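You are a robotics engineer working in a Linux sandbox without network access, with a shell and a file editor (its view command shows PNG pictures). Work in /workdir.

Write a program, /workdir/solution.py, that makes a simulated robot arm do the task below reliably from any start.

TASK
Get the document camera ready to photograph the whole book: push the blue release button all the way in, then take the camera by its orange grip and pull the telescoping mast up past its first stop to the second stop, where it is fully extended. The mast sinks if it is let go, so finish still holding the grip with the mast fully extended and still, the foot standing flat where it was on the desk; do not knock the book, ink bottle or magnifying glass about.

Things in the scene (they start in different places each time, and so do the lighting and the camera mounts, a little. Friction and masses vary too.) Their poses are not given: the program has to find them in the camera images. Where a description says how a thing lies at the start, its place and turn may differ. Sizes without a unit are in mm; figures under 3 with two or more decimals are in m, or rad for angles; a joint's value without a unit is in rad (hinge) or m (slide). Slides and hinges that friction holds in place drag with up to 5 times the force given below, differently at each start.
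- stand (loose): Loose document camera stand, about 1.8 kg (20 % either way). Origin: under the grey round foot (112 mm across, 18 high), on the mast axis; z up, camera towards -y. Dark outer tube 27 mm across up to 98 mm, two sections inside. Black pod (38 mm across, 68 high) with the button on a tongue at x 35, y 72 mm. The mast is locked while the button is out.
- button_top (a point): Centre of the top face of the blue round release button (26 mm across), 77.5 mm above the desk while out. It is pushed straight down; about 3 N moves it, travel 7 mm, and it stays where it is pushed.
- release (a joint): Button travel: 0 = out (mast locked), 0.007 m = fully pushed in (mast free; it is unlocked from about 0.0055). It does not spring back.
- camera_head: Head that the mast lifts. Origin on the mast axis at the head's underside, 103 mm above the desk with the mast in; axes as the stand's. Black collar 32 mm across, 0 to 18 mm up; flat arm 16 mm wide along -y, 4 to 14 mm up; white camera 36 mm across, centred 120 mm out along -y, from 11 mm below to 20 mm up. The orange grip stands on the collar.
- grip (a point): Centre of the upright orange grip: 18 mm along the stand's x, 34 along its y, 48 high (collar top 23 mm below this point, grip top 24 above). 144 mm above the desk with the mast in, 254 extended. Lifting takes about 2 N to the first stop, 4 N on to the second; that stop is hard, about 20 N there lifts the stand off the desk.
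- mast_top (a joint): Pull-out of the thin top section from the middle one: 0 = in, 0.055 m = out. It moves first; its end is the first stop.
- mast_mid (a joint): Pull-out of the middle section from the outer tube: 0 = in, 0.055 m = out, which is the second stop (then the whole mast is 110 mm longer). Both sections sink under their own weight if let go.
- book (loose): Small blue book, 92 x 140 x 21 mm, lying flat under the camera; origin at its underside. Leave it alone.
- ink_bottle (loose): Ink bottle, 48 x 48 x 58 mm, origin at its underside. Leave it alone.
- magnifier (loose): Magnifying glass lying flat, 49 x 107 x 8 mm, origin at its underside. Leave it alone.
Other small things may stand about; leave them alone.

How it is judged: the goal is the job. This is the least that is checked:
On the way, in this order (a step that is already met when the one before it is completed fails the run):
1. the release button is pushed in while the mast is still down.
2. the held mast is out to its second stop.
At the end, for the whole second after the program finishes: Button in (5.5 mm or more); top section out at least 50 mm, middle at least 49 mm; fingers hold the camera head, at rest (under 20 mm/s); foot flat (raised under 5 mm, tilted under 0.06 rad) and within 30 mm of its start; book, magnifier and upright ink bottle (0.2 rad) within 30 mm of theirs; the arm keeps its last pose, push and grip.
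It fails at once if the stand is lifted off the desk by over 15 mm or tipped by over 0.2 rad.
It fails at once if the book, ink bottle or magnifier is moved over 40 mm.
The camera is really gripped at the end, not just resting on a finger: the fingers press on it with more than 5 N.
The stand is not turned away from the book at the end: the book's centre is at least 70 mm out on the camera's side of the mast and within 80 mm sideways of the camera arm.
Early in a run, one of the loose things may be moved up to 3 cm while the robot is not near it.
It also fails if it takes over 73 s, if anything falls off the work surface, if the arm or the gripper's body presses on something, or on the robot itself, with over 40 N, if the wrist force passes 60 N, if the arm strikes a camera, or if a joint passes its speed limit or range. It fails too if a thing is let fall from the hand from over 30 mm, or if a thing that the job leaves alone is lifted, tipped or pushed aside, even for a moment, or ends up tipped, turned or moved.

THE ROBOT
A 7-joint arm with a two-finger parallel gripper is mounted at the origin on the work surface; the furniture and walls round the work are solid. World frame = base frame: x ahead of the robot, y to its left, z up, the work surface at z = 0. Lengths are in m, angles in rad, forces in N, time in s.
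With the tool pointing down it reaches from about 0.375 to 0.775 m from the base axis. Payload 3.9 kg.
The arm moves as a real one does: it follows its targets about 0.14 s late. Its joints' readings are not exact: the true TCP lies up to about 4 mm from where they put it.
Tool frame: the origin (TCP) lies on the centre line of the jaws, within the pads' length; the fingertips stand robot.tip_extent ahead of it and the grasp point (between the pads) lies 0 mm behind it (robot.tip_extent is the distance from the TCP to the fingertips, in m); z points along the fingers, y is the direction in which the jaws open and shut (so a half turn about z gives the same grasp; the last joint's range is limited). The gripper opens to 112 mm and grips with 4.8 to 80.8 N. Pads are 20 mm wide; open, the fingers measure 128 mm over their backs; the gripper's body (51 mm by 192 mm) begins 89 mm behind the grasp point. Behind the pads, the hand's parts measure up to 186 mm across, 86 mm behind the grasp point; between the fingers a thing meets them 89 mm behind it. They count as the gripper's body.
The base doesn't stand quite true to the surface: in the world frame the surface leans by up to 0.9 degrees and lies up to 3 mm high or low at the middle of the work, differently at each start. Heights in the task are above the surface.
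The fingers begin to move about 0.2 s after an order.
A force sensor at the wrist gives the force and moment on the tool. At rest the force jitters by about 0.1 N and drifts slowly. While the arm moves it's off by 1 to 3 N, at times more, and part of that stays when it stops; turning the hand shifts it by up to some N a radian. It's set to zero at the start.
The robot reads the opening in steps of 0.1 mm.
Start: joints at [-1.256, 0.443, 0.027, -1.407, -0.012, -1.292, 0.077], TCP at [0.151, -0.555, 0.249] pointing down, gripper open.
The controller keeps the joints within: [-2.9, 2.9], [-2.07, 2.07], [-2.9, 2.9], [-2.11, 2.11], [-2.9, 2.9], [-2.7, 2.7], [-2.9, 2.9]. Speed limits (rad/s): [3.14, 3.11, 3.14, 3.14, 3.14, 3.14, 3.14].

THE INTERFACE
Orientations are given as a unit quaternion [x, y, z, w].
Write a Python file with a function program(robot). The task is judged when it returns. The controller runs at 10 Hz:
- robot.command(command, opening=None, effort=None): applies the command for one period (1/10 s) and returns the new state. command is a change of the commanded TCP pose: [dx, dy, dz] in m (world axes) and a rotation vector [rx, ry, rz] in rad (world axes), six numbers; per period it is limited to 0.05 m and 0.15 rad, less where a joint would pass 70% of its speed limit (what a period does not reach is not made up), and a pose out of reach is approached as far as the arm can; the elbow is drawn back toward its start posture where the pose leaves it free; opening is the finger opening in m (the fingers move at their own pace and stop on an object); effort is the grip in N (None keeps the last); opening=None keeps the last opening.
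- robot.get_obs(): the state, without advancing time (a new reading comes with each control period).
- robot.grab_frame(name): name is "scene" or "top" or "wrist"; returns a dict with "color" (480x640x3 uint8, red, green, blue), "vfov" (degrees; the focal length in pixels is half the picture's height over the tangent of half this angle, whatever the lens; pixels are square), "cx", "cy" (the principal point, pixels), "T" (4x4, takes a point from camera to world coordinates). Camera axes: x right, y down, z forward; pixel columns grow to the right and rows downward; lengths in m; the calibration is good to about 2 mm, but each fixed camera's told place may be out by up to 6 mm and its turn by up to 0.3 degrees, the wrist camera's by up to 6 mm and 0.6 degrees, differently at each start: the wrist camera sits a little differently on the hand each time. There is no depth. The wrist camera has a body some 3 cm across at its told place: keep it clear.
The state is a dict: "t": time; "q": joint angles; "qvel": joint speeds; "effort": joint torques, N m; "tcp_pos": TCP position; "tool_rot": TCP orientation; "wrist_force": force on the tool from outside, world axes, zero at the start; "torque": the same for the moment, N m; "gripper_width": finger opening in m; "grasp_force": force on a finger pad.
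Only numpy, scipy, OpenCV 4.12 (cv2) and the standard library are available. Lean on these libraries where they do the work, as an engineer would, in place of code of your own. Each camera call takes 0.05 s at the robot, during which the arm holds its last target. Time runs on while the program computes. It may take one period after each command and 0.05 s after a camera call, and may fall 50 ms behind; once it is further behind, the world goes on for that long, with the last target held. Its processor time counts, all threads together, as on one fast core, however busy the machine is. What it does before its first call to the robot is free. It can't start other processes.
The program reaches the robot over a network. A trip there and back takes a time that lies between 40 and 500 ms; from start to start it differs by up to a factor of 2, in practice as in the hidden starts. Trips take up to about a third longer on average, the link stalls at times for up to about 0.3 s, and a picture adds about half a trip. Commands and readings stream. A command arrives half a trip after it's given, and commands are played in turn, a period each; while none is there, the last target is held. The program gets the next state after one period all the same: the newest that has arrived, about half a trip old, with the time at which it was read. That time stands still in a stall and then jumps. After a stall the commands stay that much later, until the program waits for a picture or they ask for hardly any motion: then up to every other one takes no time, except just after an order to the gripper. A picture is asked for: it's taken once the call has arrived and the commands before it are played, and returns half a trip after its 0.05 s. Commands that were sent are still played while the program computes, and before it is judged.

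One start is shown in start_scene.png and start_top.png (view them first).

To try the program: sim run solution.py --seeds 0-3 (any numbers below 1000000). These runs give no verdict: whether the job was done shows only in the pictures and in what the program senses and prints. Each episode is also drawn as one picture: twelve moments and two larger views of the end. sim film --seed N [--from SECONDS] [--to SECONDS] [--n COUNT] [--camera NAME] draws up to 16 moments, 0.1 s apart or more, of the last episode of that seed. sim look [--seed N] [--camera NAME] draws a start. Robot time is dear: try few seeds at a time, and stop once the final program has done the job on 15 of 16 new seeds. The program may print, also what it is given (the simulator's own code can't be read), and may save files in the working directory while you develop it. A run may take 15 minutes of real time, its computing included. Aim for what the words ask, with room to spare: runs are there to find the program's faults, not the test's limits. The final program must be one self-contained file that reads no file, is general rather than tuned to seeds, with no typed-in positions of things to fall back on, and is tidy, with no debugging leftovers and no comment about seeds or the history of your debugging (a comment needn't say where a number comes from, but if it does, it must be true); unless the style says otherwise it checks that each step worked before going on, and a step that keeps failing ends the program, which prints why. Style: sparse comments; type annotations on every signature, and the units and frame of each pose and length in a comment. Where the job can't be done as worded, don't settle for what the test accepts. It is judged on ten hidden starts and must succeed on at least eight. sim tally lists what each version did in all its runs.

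View /workdir/start_scene.png

View /workdir/start_top.png

```bash
cd /workdir; ls -la; sim --help; sim run --help; sim look --help; sim film --help; nproc; python3 -V
```

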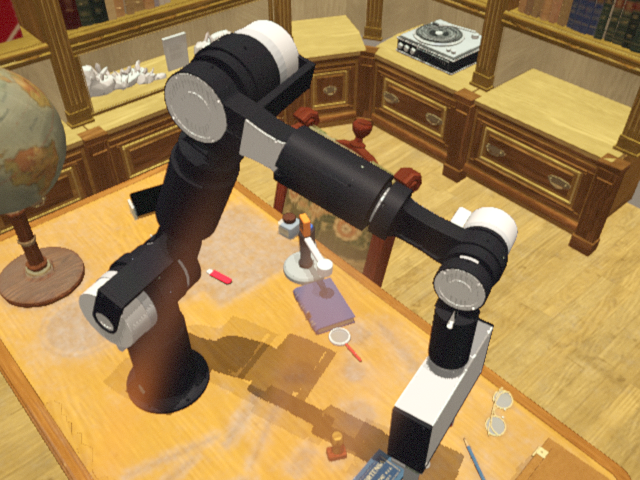

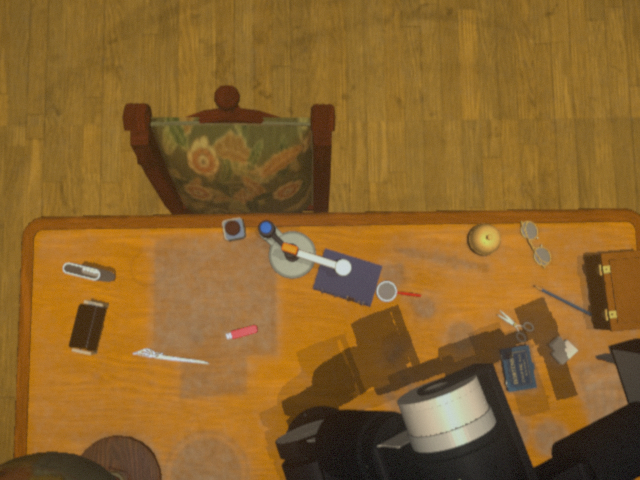

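```text
total 1000
drwxr-xr-x  3 agent agent   4096 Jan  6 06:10 .
drwxr-xr-x 23 root  root    4096 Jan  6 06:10 ..
drwxr-xr-x  2 agent agent   4096 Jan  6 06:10 pics
-rw-r--r--  1 agent agent 539169 Jan  1  1970 start_scene.png
-rw-r--r--  1 agent agent 468659 Jan  1  1970 start_top.png
usage: sim [-h] {run,look,film,tally} ...

positional arguments:
  {run,look,film,tally}

options:
  -h, --help            show this help message and exit
usage: sim run [-h] [--seeds SEEDS] [--film] program

positional arguments:
  program

options:
  -h, --help     show this help message and exit
  --seeds SEEDS
  --film
usage: sim look [-h] [--seed SEED] [--camera CAMERA]

options:
  -h, --help       show this help message and exit
  --seed SEED
  --camera CAMERA
usage: sim film [-h] [--seed SEED] [--from START] [--to STOP] [--n N]
                [--camera CAMERA]

options:
  -h, --help       show this help message and exit
  --seed SEED
  --from START
  --to STOP
  --n N
  --camera CAMERA
4
Python 3.13.15
```

```bash
cd /workdir; for s in 1 2 3 4 5 6; do sim look --seed $s --camera top; done; sim look --seed 1 --camera wrist; sim look --seed 1; ls pics
```

```text
picture: /workdir/pics/look_1.png
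picture: /workdir/pics/look_2.png
picture: /workdir/pics/look_3.png
picture: /workdir/pics/look_4.png
picture: /workdir/pics/look_5.png
picture: /workdir/pics/look_6.png
picture: /workdir/pics/look_7.png
picture: /workdir/pics/look_8.png
look_1.png
look_2.png
look_3.png
look_4.png
look_5.png
look_6.png
look_7.png
look_8.png
```

```bash
cd /workdir; python3 -c "
import cv2,numpy as np
im=[cv2.imread(f'pics/look_{i}.png') for i in range(1,9)]
print([i.shape for i in im])
cv2.imwrite('m.png',np.vstack([np.hstack(im[0:2]),np.hstack(im[2:4]),np.hstack(im[4:6])]))
cv2.imwrite('m2.png',np.hstack(im[6:8]))
"
```

View /workdir/m.png

View /workdir/m2.png

```text
[(480, 640, 3), (480, 640, 3), (480, 640, 3), (480, 640, 3), (480, 640, 3), (480, 640, 3), (480, 640, 3), (480, 640, 3)]
```

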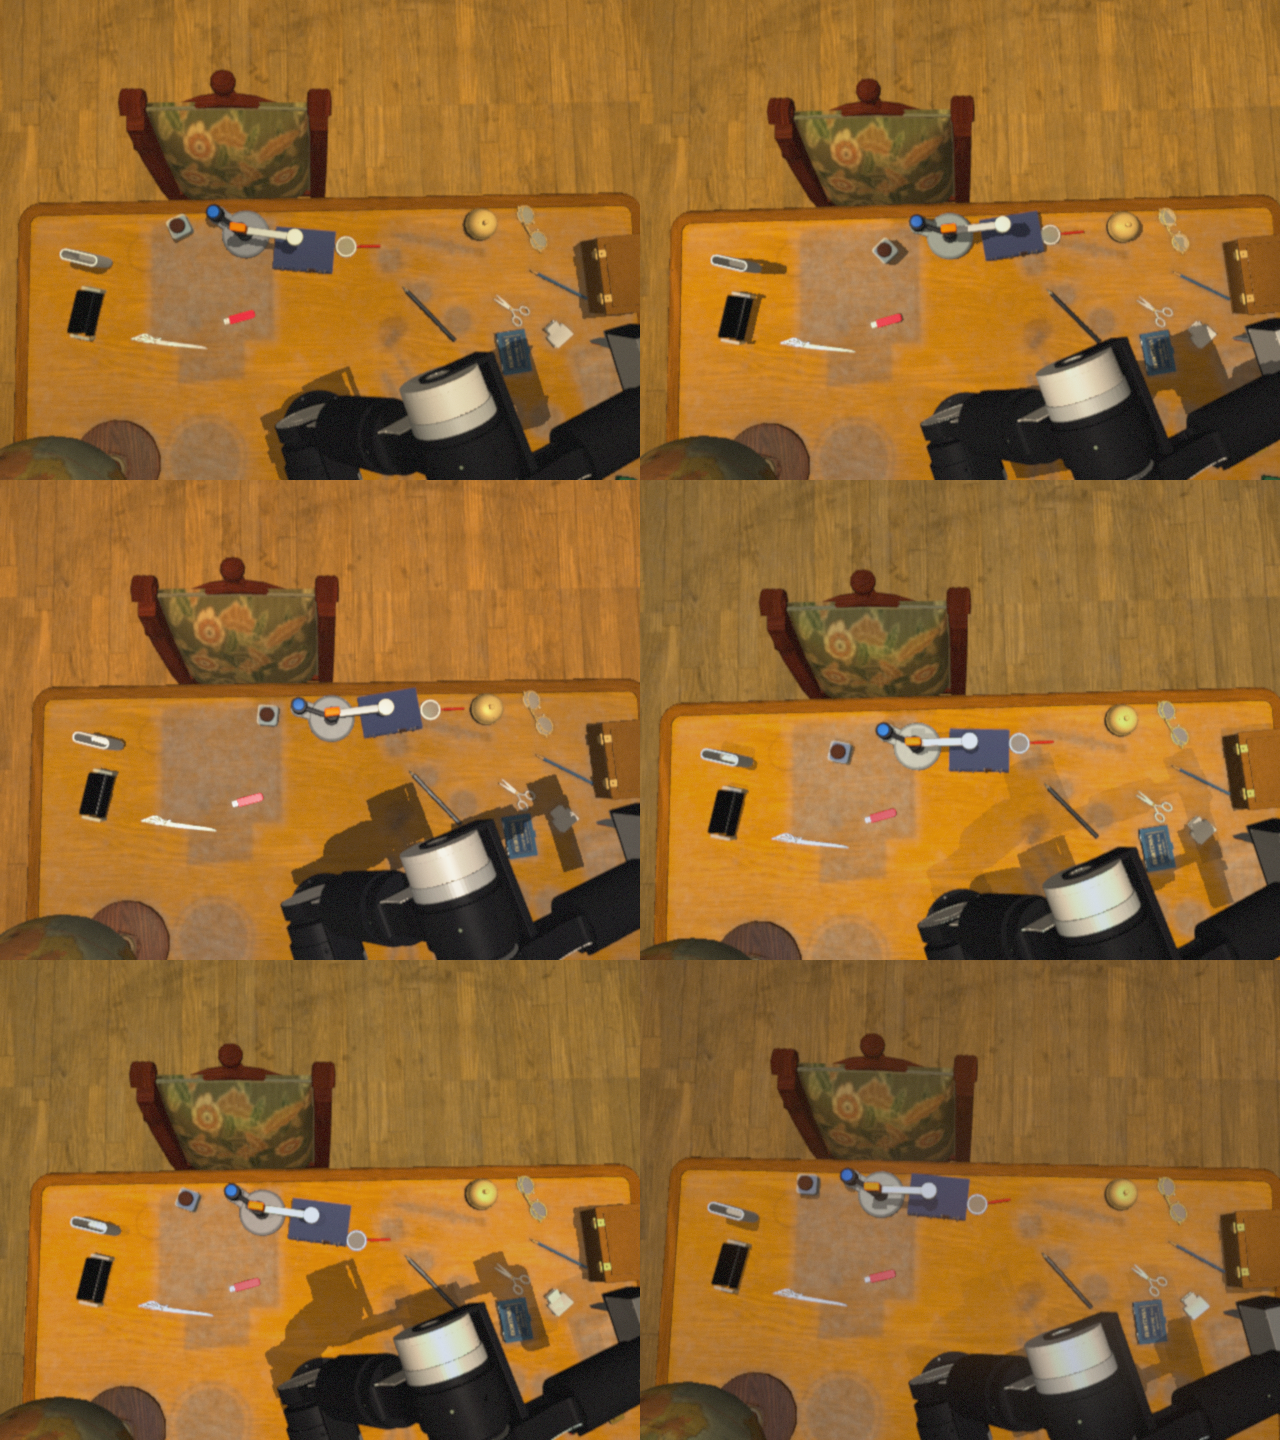

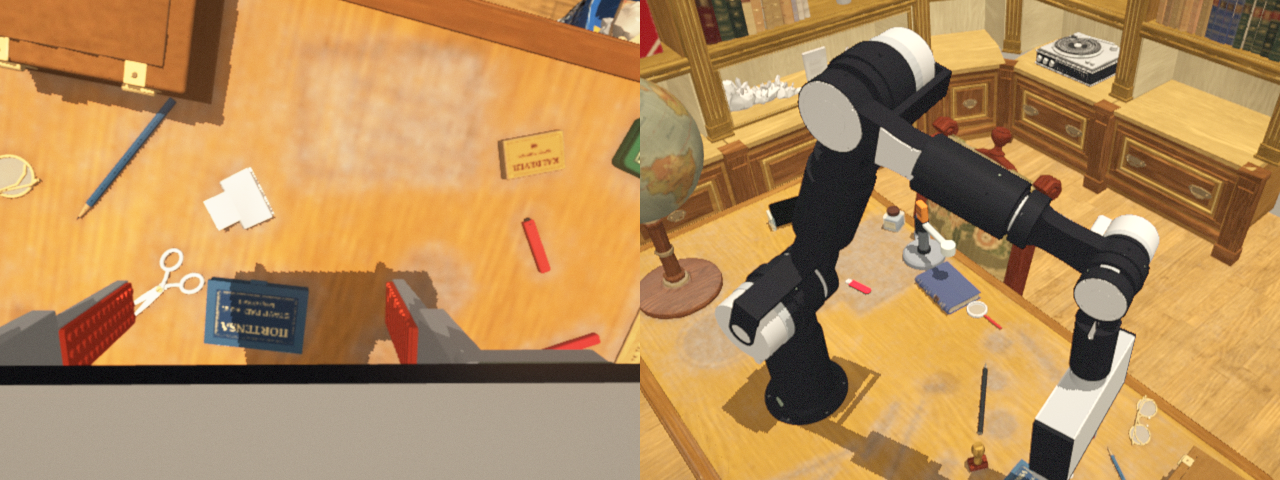

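```bash
cd /workdir; mkdir -p d; cat > probe.py <<'E'
import numpy as np, pickle, cv2
def program(robot):
    np.set_printoptions(precision=4,suppress=True)
    o=robot.get_obs(); print(o, robot.tip_extent, [a for a in dir(robot) if a[0]!='_'])
    fr={}
    for n in ('top','scene','wrist'):
        f=robot.grab_frame(n); fr[n]=f
        print(n,{k:v for k,v in f.items() if k!='color'}, robot.get_obs()['t'])
    pickle.dump((o,fr),open('d/p0.pkl','wb'))
E
sim run probe.py --seeds 1
```

```text
seed 1: ran (2.25 s)
  peaks (forces smoothed over 0.04 s; joint_speed as a share of its limit): {'wrist_N': 0.03, 'joint_speed': 0.0}
  printed:
    {'t': 0.0, 'q': array([-1.2561,  0.4435,  0.0275, -1.408 , -0.0121, -1.2916,  0.077 ]), 'qvel': array([-0.0018, -0.0001,  0.0023,  0.0017,  0.0014,  0.0011,  0.0012]), 'effort': array([  0.3615, -32.6387,  -1.2589,  13.0947,  -0.6506,   0.0359,
             0.0307]), 'tcp_pos': array([ 0.151 , -0.5545,  0.2488]), 'tool_rot': array([ 0.7946, -0.6072, -0.0005, -0.0004]), 'wrist_force': array([0., 0., 0.]), 'torque': array([ 0.0035, -0.008 ,  0.0024]), 'grasp_force': 0.0, 'gripper_width': 0.11211} 0.011 ['IKError', 'command', 'get_obs', 'grab_frame', 'tip_extent']
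    top {'vfov': 43.743741398984334, 'cx': 317.5339419847047, 'cy': 242.79329988729867, 'T': array([[-0.0192, -0.9975,  0.0684,  0.3267],
           [-0.9998,  0.0187, -0.0074,  0.0135],
           [ 0.0061, -0.0686, -0.9976,  1.4128],
           [ 0.    ,  0.    ,  0.    ,  1.    ]])} 0.2333
    scene {'vfov': 42.00334644391592, 'cx': 323.677122030732, 'cy': 252.0111434221172, 'T': array([[ 0.7423, -0.4462,  0.5   , -0.2772],
           [-0.67  , -0.481 ,  0.5654, -0.8155],
           [-0.0118, -0.7547, -0.656 ,  1.0708],
           [ 0.    ,  0.    ,  0.    ,  1.    ]])} 0.55
    wrist {'vfov': 56.69401998605094, 'cx': 321.082496720491, 'cy': 242.97101359100338, 'T': array([[-0.9648, -0.2567, -0.0565,  0.1454],
           [-0.2628,  0.942 ,  0.2085, -0.6235],
           [-0.0003,  0.2161, -0.9764,  0.43  ],
           [ 0.    ,  0.    ,  0.    ,  1.    ]])} 0.8667
1 run
```

```bash
cd /workdir; cat > probe.py <<'E'
import numpy as np, pickle, cv2, time
from scipy.spatial.transform import Rotation as R
def down(yaw): return R.from_euler('z',yaw)*R.from_euler('x',np.pi)
def back(f,uv,z):
    fo=240/np.tan(np.radians(f['vfov'])/2)
    d=f['T'][:3,:3]@np.array([(uv[0]-f['cx'])/fo,(uv[1]-f['cy'])/fo,1]); o=f['T'][:3,3]
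    return o+d*(z-o[2])/d[2]
def program(robot):
    np.set_printoptions(precision=4,suppress=True)
    log=[];frames=[]
    o=robot.get_obs(); P=[o['tcp_pos'].copy(),R.from_quat(o['tool_rot'])]
    def cmd(c,**k):
        o=robot.command(c,**k); log.append((P[0].copy(),o)); return o
    def move(p,r,T,**k):
        p=np.array(p);n=int(T*10); s=np.linspace(0,1,n+1); s=s*s*(3-2*s)
        dp=p-P[0]; dr=(r*P[1].inv()).as_rotvec()
        for ds in np.diff(s):
            P[0]=P[0]+dp*ds; cmd(np.r_[dp*ds,dr*ds],**k)
        P[1]=r
    def wait(n,**k):
        for _ in range(n): o=cmd(np.zeros(6),**k)
        return o
    def snap(n='wrist'):
        f=robot.grab_frame(n); o=robot.get_obs(); frames.append((n,f,o)); print(n,o['t'],o['tcp_pos']-P[0],o['q'],o['wrist_force'],o['gripper_width']); return f
    f=snap('top')
    b=back(f,(214,212),.0775); c=back(f,(295,237),.123); print(b,c)
    yaw=np.arctan2(*(c-b)[1::-1])-np.arctan2(-192,-35); print(yaw)
    Rs=R.from_euler('z',yaw); m=b-Rs.apply([.035,.072,.0775]); print(m)
    r=down(yaw-np.pi/2)
    move(P[0]+[0,0,.06],P[1],0.8)
    move(m+Rs.apply([0,.03,.30]),r,3.5); wait(6); snap()
    move(m+Rs.apply([0,0,.21]),r,1.5); wait(6); snap()
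    wait(12,opening=.04); snap()
    move(m+Rs.apply([0.035,0.072,.21]),r,1.5,opening=0.); wait(6); snap()
    move(m+Rs.apply([0.035,0.072,.12]),r,1.5); wait(6); snap(); snap('scene')
    move(m+Rs.apply([0.035,0.072,.21]),r,1.5)
    move(m+Rs.apply([0.0,0.0,.21]),r,1.5,opening=.06)
    move(m+Rs.apply([0.0,0.0,.144]),r,1.5); wait(6); snap(); snap('scene')
    pickle.dump((log,frames),open('d/p1.pkl','wb'))
E
sim run probe.py --seeds 1; python3 -c "
import pickle,cv2,numpy as np
log,fr=pickle.load(open('d/p1.pkl','rb'))
im=[f['color'][...,::-1] for n,f,o in fr[1:]]
cv2.imwrite('m.png',np.vstack([np.hstack(im[i:i+2]) for i in range(0,8,2)]))
"
```

View /workdir/m.png

```text
seed 1: ran (21.67 s)
  peaks (forces smoothed over 0.04 s; joint_speed as a share of its limit): {'wrist_N': 1.02, 'joint_speed': 0.35}
  printed:
    top 0.2333 [0. 0. 0.] [-1.2561  0.4435  0.0275 -1.408  -0.0121 -1.2916  0.077 ] [ 0.0289 -0.0656  0.0467] 0.11211
    [0.492  0.2346 0.0775] [0.4287 0.0524 0.123 ]
    -0.1539773187447928
    [ 0.4463  0.1688 -0.    ]
    wrist 5.4417 [ 0.0002 -0.0007  0.0007] [ 0.1963  0.1932  0.3641 -1.6197 -0.0724 -1.3426  2.296 ] [-0.251  -0.0264  0.3628] 0.11211
    wrist 7.875 [-0.0004 -0.0006  0.0002] [ 0.3507  0.2624  0.1139 -1.7759 -0.0343 -1.107   2.201 ] [-0.0878 -0.0567  0.1038] 0.11211
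    wrist 9.3917 [ 0.0003 -0.0002  0.0006] [ 0.4016  0.2729  0.0511 -1.7621 -0.0167 -1.107   2.1831] [-0.4573 -0.0512  0.1932] 0.03996
    wrist 11.8167 [ 0.0002 -0.0004  0.0007] [ 0.4858  0.4075  0.0424 -1.5674 -0.0205 -1.1679  2.2574] [-0.2877 -0.2078 -0.2118] 0.000444
    wrist 14.2333 [-0.0005 -0.0006  0.0003] [ 0.5118  0.5082  0.0057 -1.6756 -0.0047 -0.9597  2.2444] [-0.1566  0.1267 -0.0272] 0.000444
    scene 14.5583 [-0.0005 -0.0006  0.0003] [ 0.5119  0.5082  0.0056 -1.6756 -0.0046 -0.9597  2.2443] [-0.2638  0.1805 -0.0269] 0.000444
    wrist 19.9667 [-0.     -0.0004  0.0007] [ 0.4909  0.3698 -0.062  -1.8295  0.0263 -0.9437  2.1425] [-0.0467 -0.1104 -0.0479] 0.060051
    scene 20.2917 [-0.0001 -0.0004  0.0006] [ 0.491   0.3702 -0.062  -1.8295  0.0263 -0.9437  2.1425] [-0.1555 -0.1441 -0.2034] 0.060051
seed 1 drawn, picture: /workdir/pics/film_2_1.png
1 run
```

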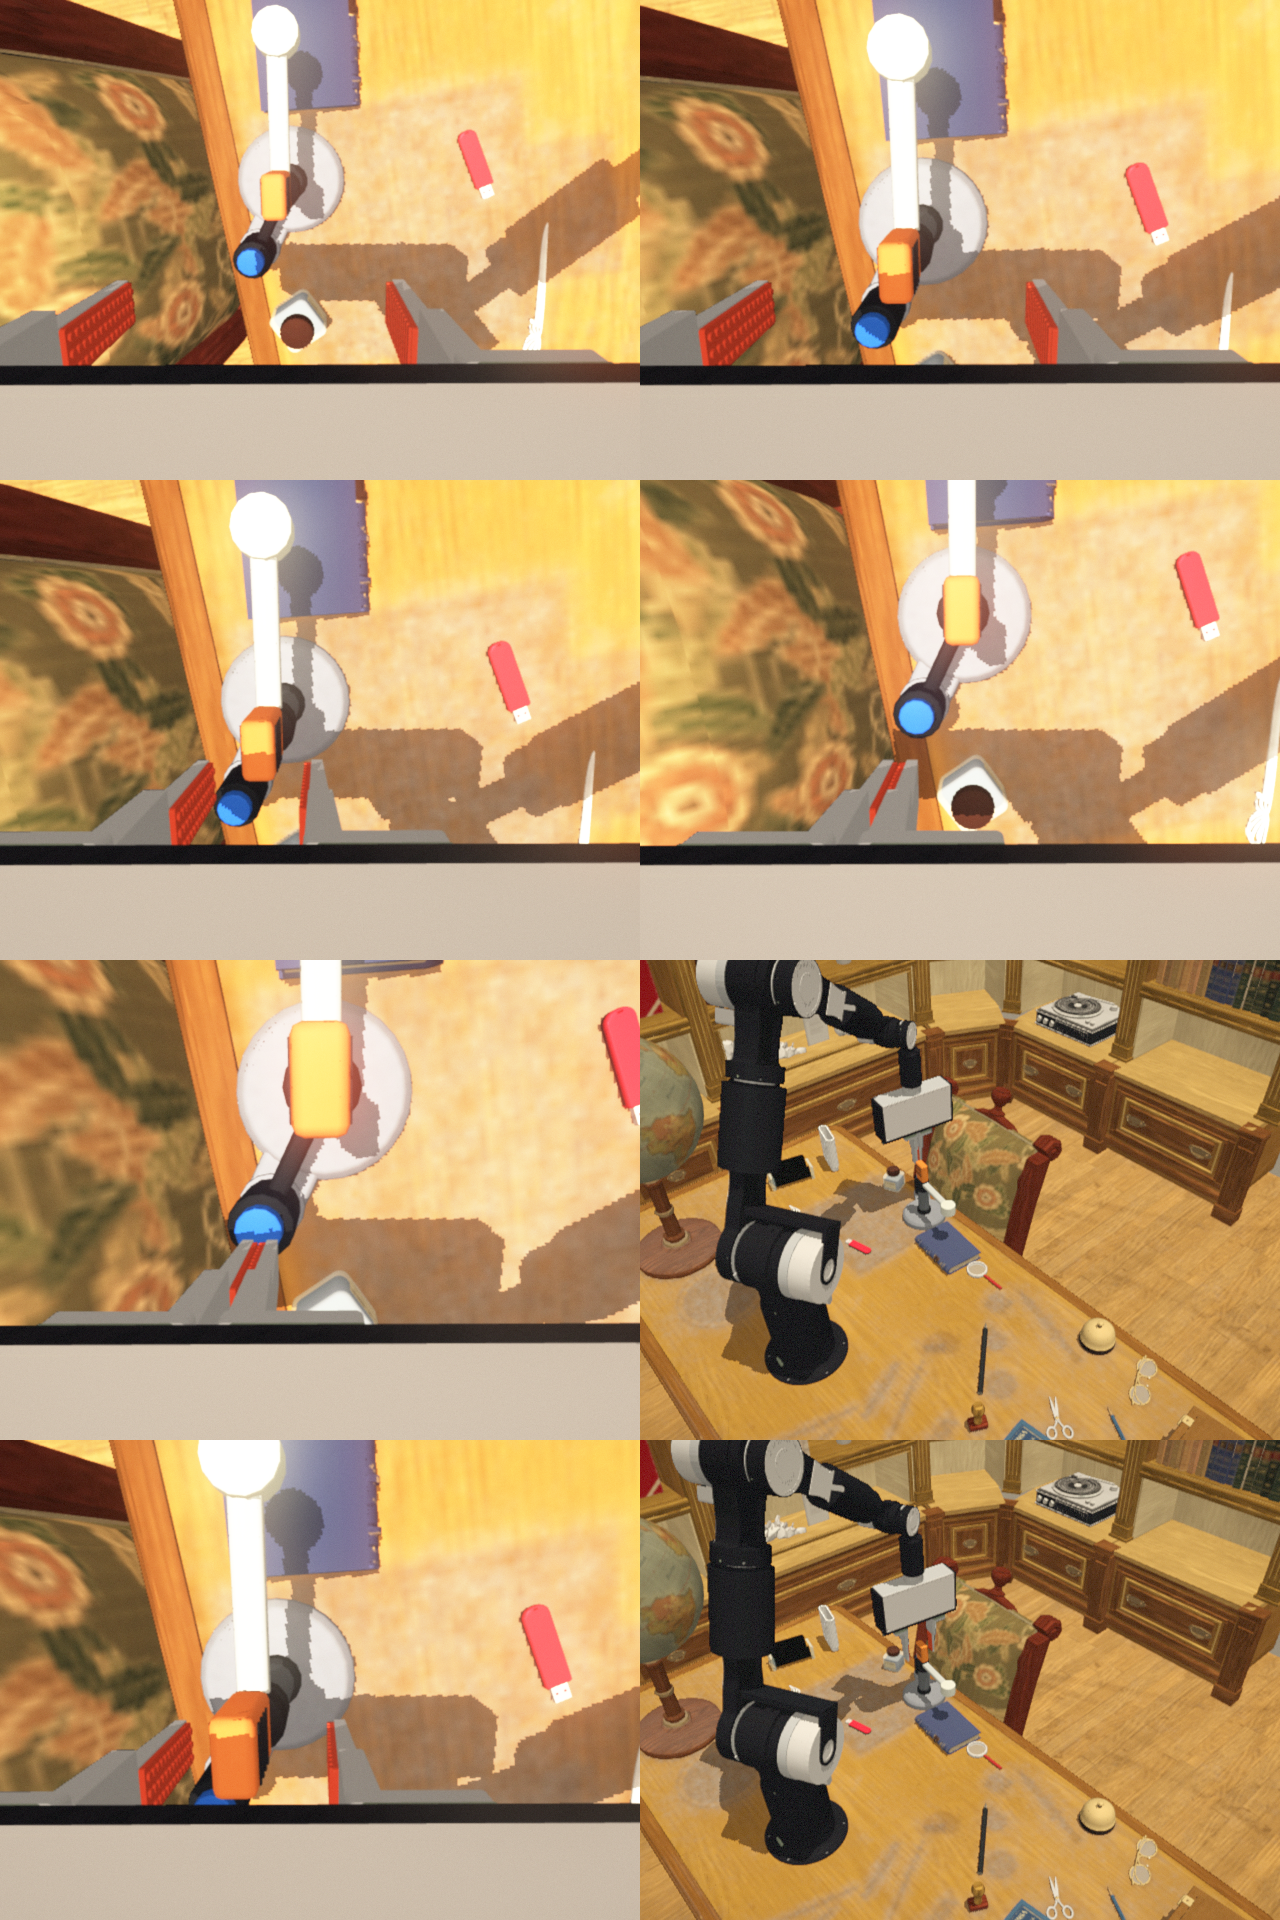

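```bash
cd /workdir; cat > a.py <<'E'
import pickle,cv2,numpy as np
from scipy.spatial.transform import Rotation as R
np.set_printoptions(precision=4,suppress=True,linewidth=200)
log,fr=pickle.load(open('d/p1.pkl','rb'))
for P,o in log[100:150]: print(round(o['t'],2),P,(o['tcp_pos']-P)*1000,o['wrist_force'],o['gripper_width'])
for n,f,o in fr:
    if n=='wrist':
        Rt=R.from_quat(o['tool_rot']); print(Rt.inv().apply(f['T'][:3,3]-o['tcp_pos']),(Rt.inv()*R.from_matrix(f['T'][:3,:3])).as_rotvec(),Rt.as_euler('xyz'))
def ray(f,uv):
    fo=240/np.tan(np.radians(f['vfov'])/2)
    d=f['T'][:3,:3]@np.array([(uv[0]-f['cx'])/fo,(uv[1]-f['cy'])/fo,1]); return f['T'][:3,3],d/np.linalg.norm(d)
def tri(rs):
    A=sum(np.eye(3)-np.outer(d,d) for o,d in rs); b=sum((np.eye(3)-np.outer(d,d))@o for o,d in rs); return np.linalg.solve(A,b)
print('post',tri([ray(fr[0][1],(319,100)),ray(fr[6][1],(407,183))]),'knob',tri([ray(fr[0][1],(222,82)),ray(fr[6][1],(360,130))]))
g=fr[1][1]['color'][...,1].astype(float)
for u in range(10,640,60):
    col=g[375:395,u-5:u+5].mean(1); h=(col[0]+col[-1])/2; print(u, 375+np.interp(h,np.maximum.accumulate(col),np.arange(20)))
z=lambda f,a,b,s:cv2.resize(f['color'][b:b+s,a:a+s,::-1],(640,640),interpolation=cv2.INTER_NEAREST)
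cv2.imwrite('m.png',np.vstack([np.hstack([z(fr[4][1],210,60,213),z(fr[0][1],190,170,128)]),np.hstack([z(fr[3][1],140,180,213),z(fr[1][1],190,130,160)])]))
E
python3 a.py
```

View /workdir/m.png

```text
11.29 [0.492  0.2346 0.21  ] [-0.4774  1.4319  0.5463] [-0.2606 -0.3818 -0.0331] 0.000444
11.38 [0.492  0.2346 0.21  ] [-0.3549  1.4199  0.6664] [-0.0885  0.0763  0.1705] 0.000444
11.48 [0.492  0.2346 0.21  ] [0.159  0.173  0.7965] [-0.13   -0.2854  0.0275] 0.000444
11.92 [0.492  0.2346 0.2089] [ 0.1663 -0.3801  1.8046] [-0.3644 -0.1745 -0.1883] 0.000444
12.01 [0.492  0.2346 0.2056] [ 0.1328 -0.3436  5.0234] [-0.1719 -0.387  -0.1695] 0.000444
12.12 [0.492  0.2346 0.2006] [ 0.1292 -0.4387 10.0084] [-0.1705 -0.1849 -0.1897] 0.000444
12.21 [0.492  0.2346 0.1942] [-0.0486 -0.5668 15.8538] [-0.2817 -0.0075  0.2339] 0.000444
12.31 [0.492  0.2346 0.1867] [ 1.0239  0.1119 21.5354] [0.1588 0.0875 0.744 ] 0.000444
12.42 [0.492  0.2346 0.1783] [ 1.1275  0.2677 24.2021] [-0.5317 -0.2028  0.8686] 0.000444
12.51 [0.492  0.2346 0.1695] [ 0.6113  0.0014 26.5531] [-0.6523  0.2142  1.1861] 0.000444
12.62 [0.492  0.2346 0.1605] [ 0.3435 -0.1557 27.042 ] [-0.0463  0.1329  0.5521] 0.000444
12.71 [0.492  0.2346 0.1517] [ 0.2191 -0.2289 28.1072] [-0.4639 -0.4413  0.7367] 0.000444
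12.81 [0.492  0.2346 0.1433] [ 0.1388 -0.2808 27.6012] [-0.2411  0.1636  0.0096] 0.000444
12.91 [0.492  0.2346 0.1358] [ 0.0806 -0.3093 26.1524] [ 0.2151 -0.1546  0.0758] 0.000444
13.02 [0.492  0.2346 0.1294] [ 0.0416 -0.3322 23.0308] [-0.6423 -0.4493  0.2934] 0.000444
13.11 [0.492  0.2346 0.1244] [ 0.0161 -0.3504 20.3712] [-0.3302  0.4059  0.2547] 0.000444
13.22 [0.492  0.2346 0.1211] [-0.0061 -0.3592 15.4392] [ 0.2241 -0.1772  0.4978] 0.000444
13.32 [0.492  0.2346 0.12  ] [-0.03   -0.3729 10.2099] [ 0.0453  0.4703 -0.0154] 0.000444
13.41 [0.492  0.2346 0.12  ] [-0.0471 -0.3853  5.6252] [-0.4352 -0.2918 -0.2674] 0.000444
13.51 [0.492  0.2346 0.12  ] [-0.0612 -0.396   2.3003] [-0.3103  0.1483  0.2152] 0.000444
13.61 [0.492  0.2346 0.12  ] [-0.0258 -0.3796  0.8773] [-0.1705 -0.1603 -0.2541] 0.000444
13.72 [0.492  0.2346 0.12  ] [ 0.0485 -0.3484  0.6952] [-0.4078 -0.0965 -0.1095] 0.000444
13.82 [0.492  0.2346 0.12  ] [-0.0242 -0.3854  0.7035] [-0.1018 -0.0105 -0.1847] 0.000444
13.92 [0.492  0.2346 0.12  ] [-0.1365 -0.4488  0.6202] [-0.3148  0.1564 -0.1833] 0.000444
14.65 [0.492  0.2346 0.1211] [-0.4845 -0.6314 -0.8831] [-0.2639 -0.0016  0.0011] 0.000444
14.75 [0.492  0.2346 0.1244] [-0.4842 -0.6282 -4.1099] [-0.2142  0.0415 -0.038 ] 0.000444
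14.85 [0.492  0.2346 0.1294] [-0.4833 -0.6278 -9.0949] [-0.3329  0.1574  0.0294] 0.000444
14.95 [0.492  0.2346 0.1358] [ -0.1601  -0.636  -15.3124] [-0.6119 -0.2718 -0.197 ] 0.000444
15.06 [0.492  0.2346 0.1433] [ -0.275   -0.5792 -21.3657] [-0.1668  0.1037 -0.208 ] 0.000444
15.16 [0.492  0.2346 0.1517] [ -0.7866  -0.7597 -25.745 ] [-0.477  -0.0479 -0.7512] 0.000444
15.25 [0.492  0.2346 0.1605] [ -0.4866  -0.5901 -27.6185] [-0.2816  0.0011 -0.5844] 0.000444
15.36 [0.492  0.2346 0.1695] [ -0.0801  -0.396  -26.9   ] [ 0.1586 -0.4172  0.1316] 0.000444
15.45 [0.492  0.2346 0.1783] [  0.0742  -0.3172 -27.3012] [-0.5558 -0.2936  0.0407] 0.000444
15.56 [0.492  0.2346 0.1867] [  0.1366  -0.2844 -25.6917] [-0.3127 -0.3742 -0.0634] 0.000444
15.66 [0.492  0.2346 0.1942] [  0.15    -0.2882 -24.1392] [-0.5614  0.3653 -0.2743] 0.000444
15.76 [0.492  0.2346 0.2006] [  0.1492  -0.306  -21.7338] [-0.1745  0.5943 -0.6009] 0.000444
15.85 [0.492  0.2346 0.2056] [  0.139   -0.3258 -19.0736] [-0.5213 -0.0511  0.2213] 0.000444
15.95 [0.492  0.2346 0.2089] [  0.1245  -0.3466 -14.7298] [-0.1563 -0.3964  0.2118] 0.000444
16.05 [0.492  0.2346 0.21  ] [ 0.1107 -0.3711 -9.4037] [-0.4425 -0.1042 -0.0922] 0.000444
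16.15 [0.4914 0.2337 0.21  ] [ 0.686   0.459  -4.3506] [-0.3496 -0.1215 -0.0573] 0.000444
16.26 [0.4897 0.2314 0.21  ] [ 2.3295  2.8165 -0.8513] [-0.3442  0.2052  0.2276] 0.000444
16.35 [0.4872 0.2277 0.21  ] [4.7409 6.3875 0.3458] [-0.2934 -0.1228  0.0334] 0.000444
16.45 [0.484 0.223 0.21 ] [ 7.9693 11.0738  1.1626] [-0.1195  0.0501 -0.2962] 0.000888
16.55 [0.4801 0.2175 0.21  ] [10.6515 16.0673  2.2874] [-0.1623  0.5468  0.1628] 0.010101
16.65 [0.4759 0.2114 0.21  ] [10.7449 18.2474  1.7034] [-0.4396 -0.0408  0.0458] 0.0222
16.75 [0.4714 0.205  0.21  ] [11.7306 20.3326  1.2531] [-0.4795  0.3803  0.1482] 0.034632
16.86 [0.4669 0.1984 0.21  ] [12.4334 20.416   1.0555] [ 0.1344  0.3442 -0.464 ] 0.048174
16.96 [0.4624 0.1919 0.21  ] [13.0391 20.0409  0.9577] [-0.0557 -0.0608  0.6493] 0.058053
17.06 [0.4582 0.1858 0.21  ] [13.069  19.2029  0.8936] [-0.4047 -0.1007 -0.2443] 0.059718
17.15 [0.4543 0.1803 0.21  ] [12.8796 18.4628  0.8523] [ 0.1014  0.5591 -0.0474] 0.05994
[ 0.0649  0.0235 -0.1814] [-0.1689 -0.1702  1.5638] [-3.141  -0.0022 -1.7253]
[ 0.0651  0.0239 -0.1808] [-0.1701 -0.1685  1.564 ] [ 3.1409 -0.002  -1.7249]
[ 0.0649  0.0235 -0.1812] [-0.1698 -0.17    1.5639] [-3.1409 -0.001  -1.7249]
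[ 0.0649  0.0235 -0.1814] [-0.1688 -0.17    1.5636] [-3.1409 -0.002  -1.7245]
[ 0.0648  0.0235 -0.1813] [-0.1697 -0.1704  1.564 ] [ 3.1408 -0.002  -1.7248]
[ 0.0649  0.0235 -0.1812] [-0.1697 -0.17    1.564 ] [-3.1415 -0.0012 -1.7248]
post [ 0.7099 -0.0061  0.1939] knob [0.7333 0.1855 0.2506]
10 384.61789924973203
70 384.45968712394705
130 384.1863309352518
190 383.7760663507109
250 383.5895027624309
310 383.40372272143776
370 383.1027070063694
430 382.70281359906215
490 382.6204427083333
550 382.4386942675159
610 382.09369202226344
```

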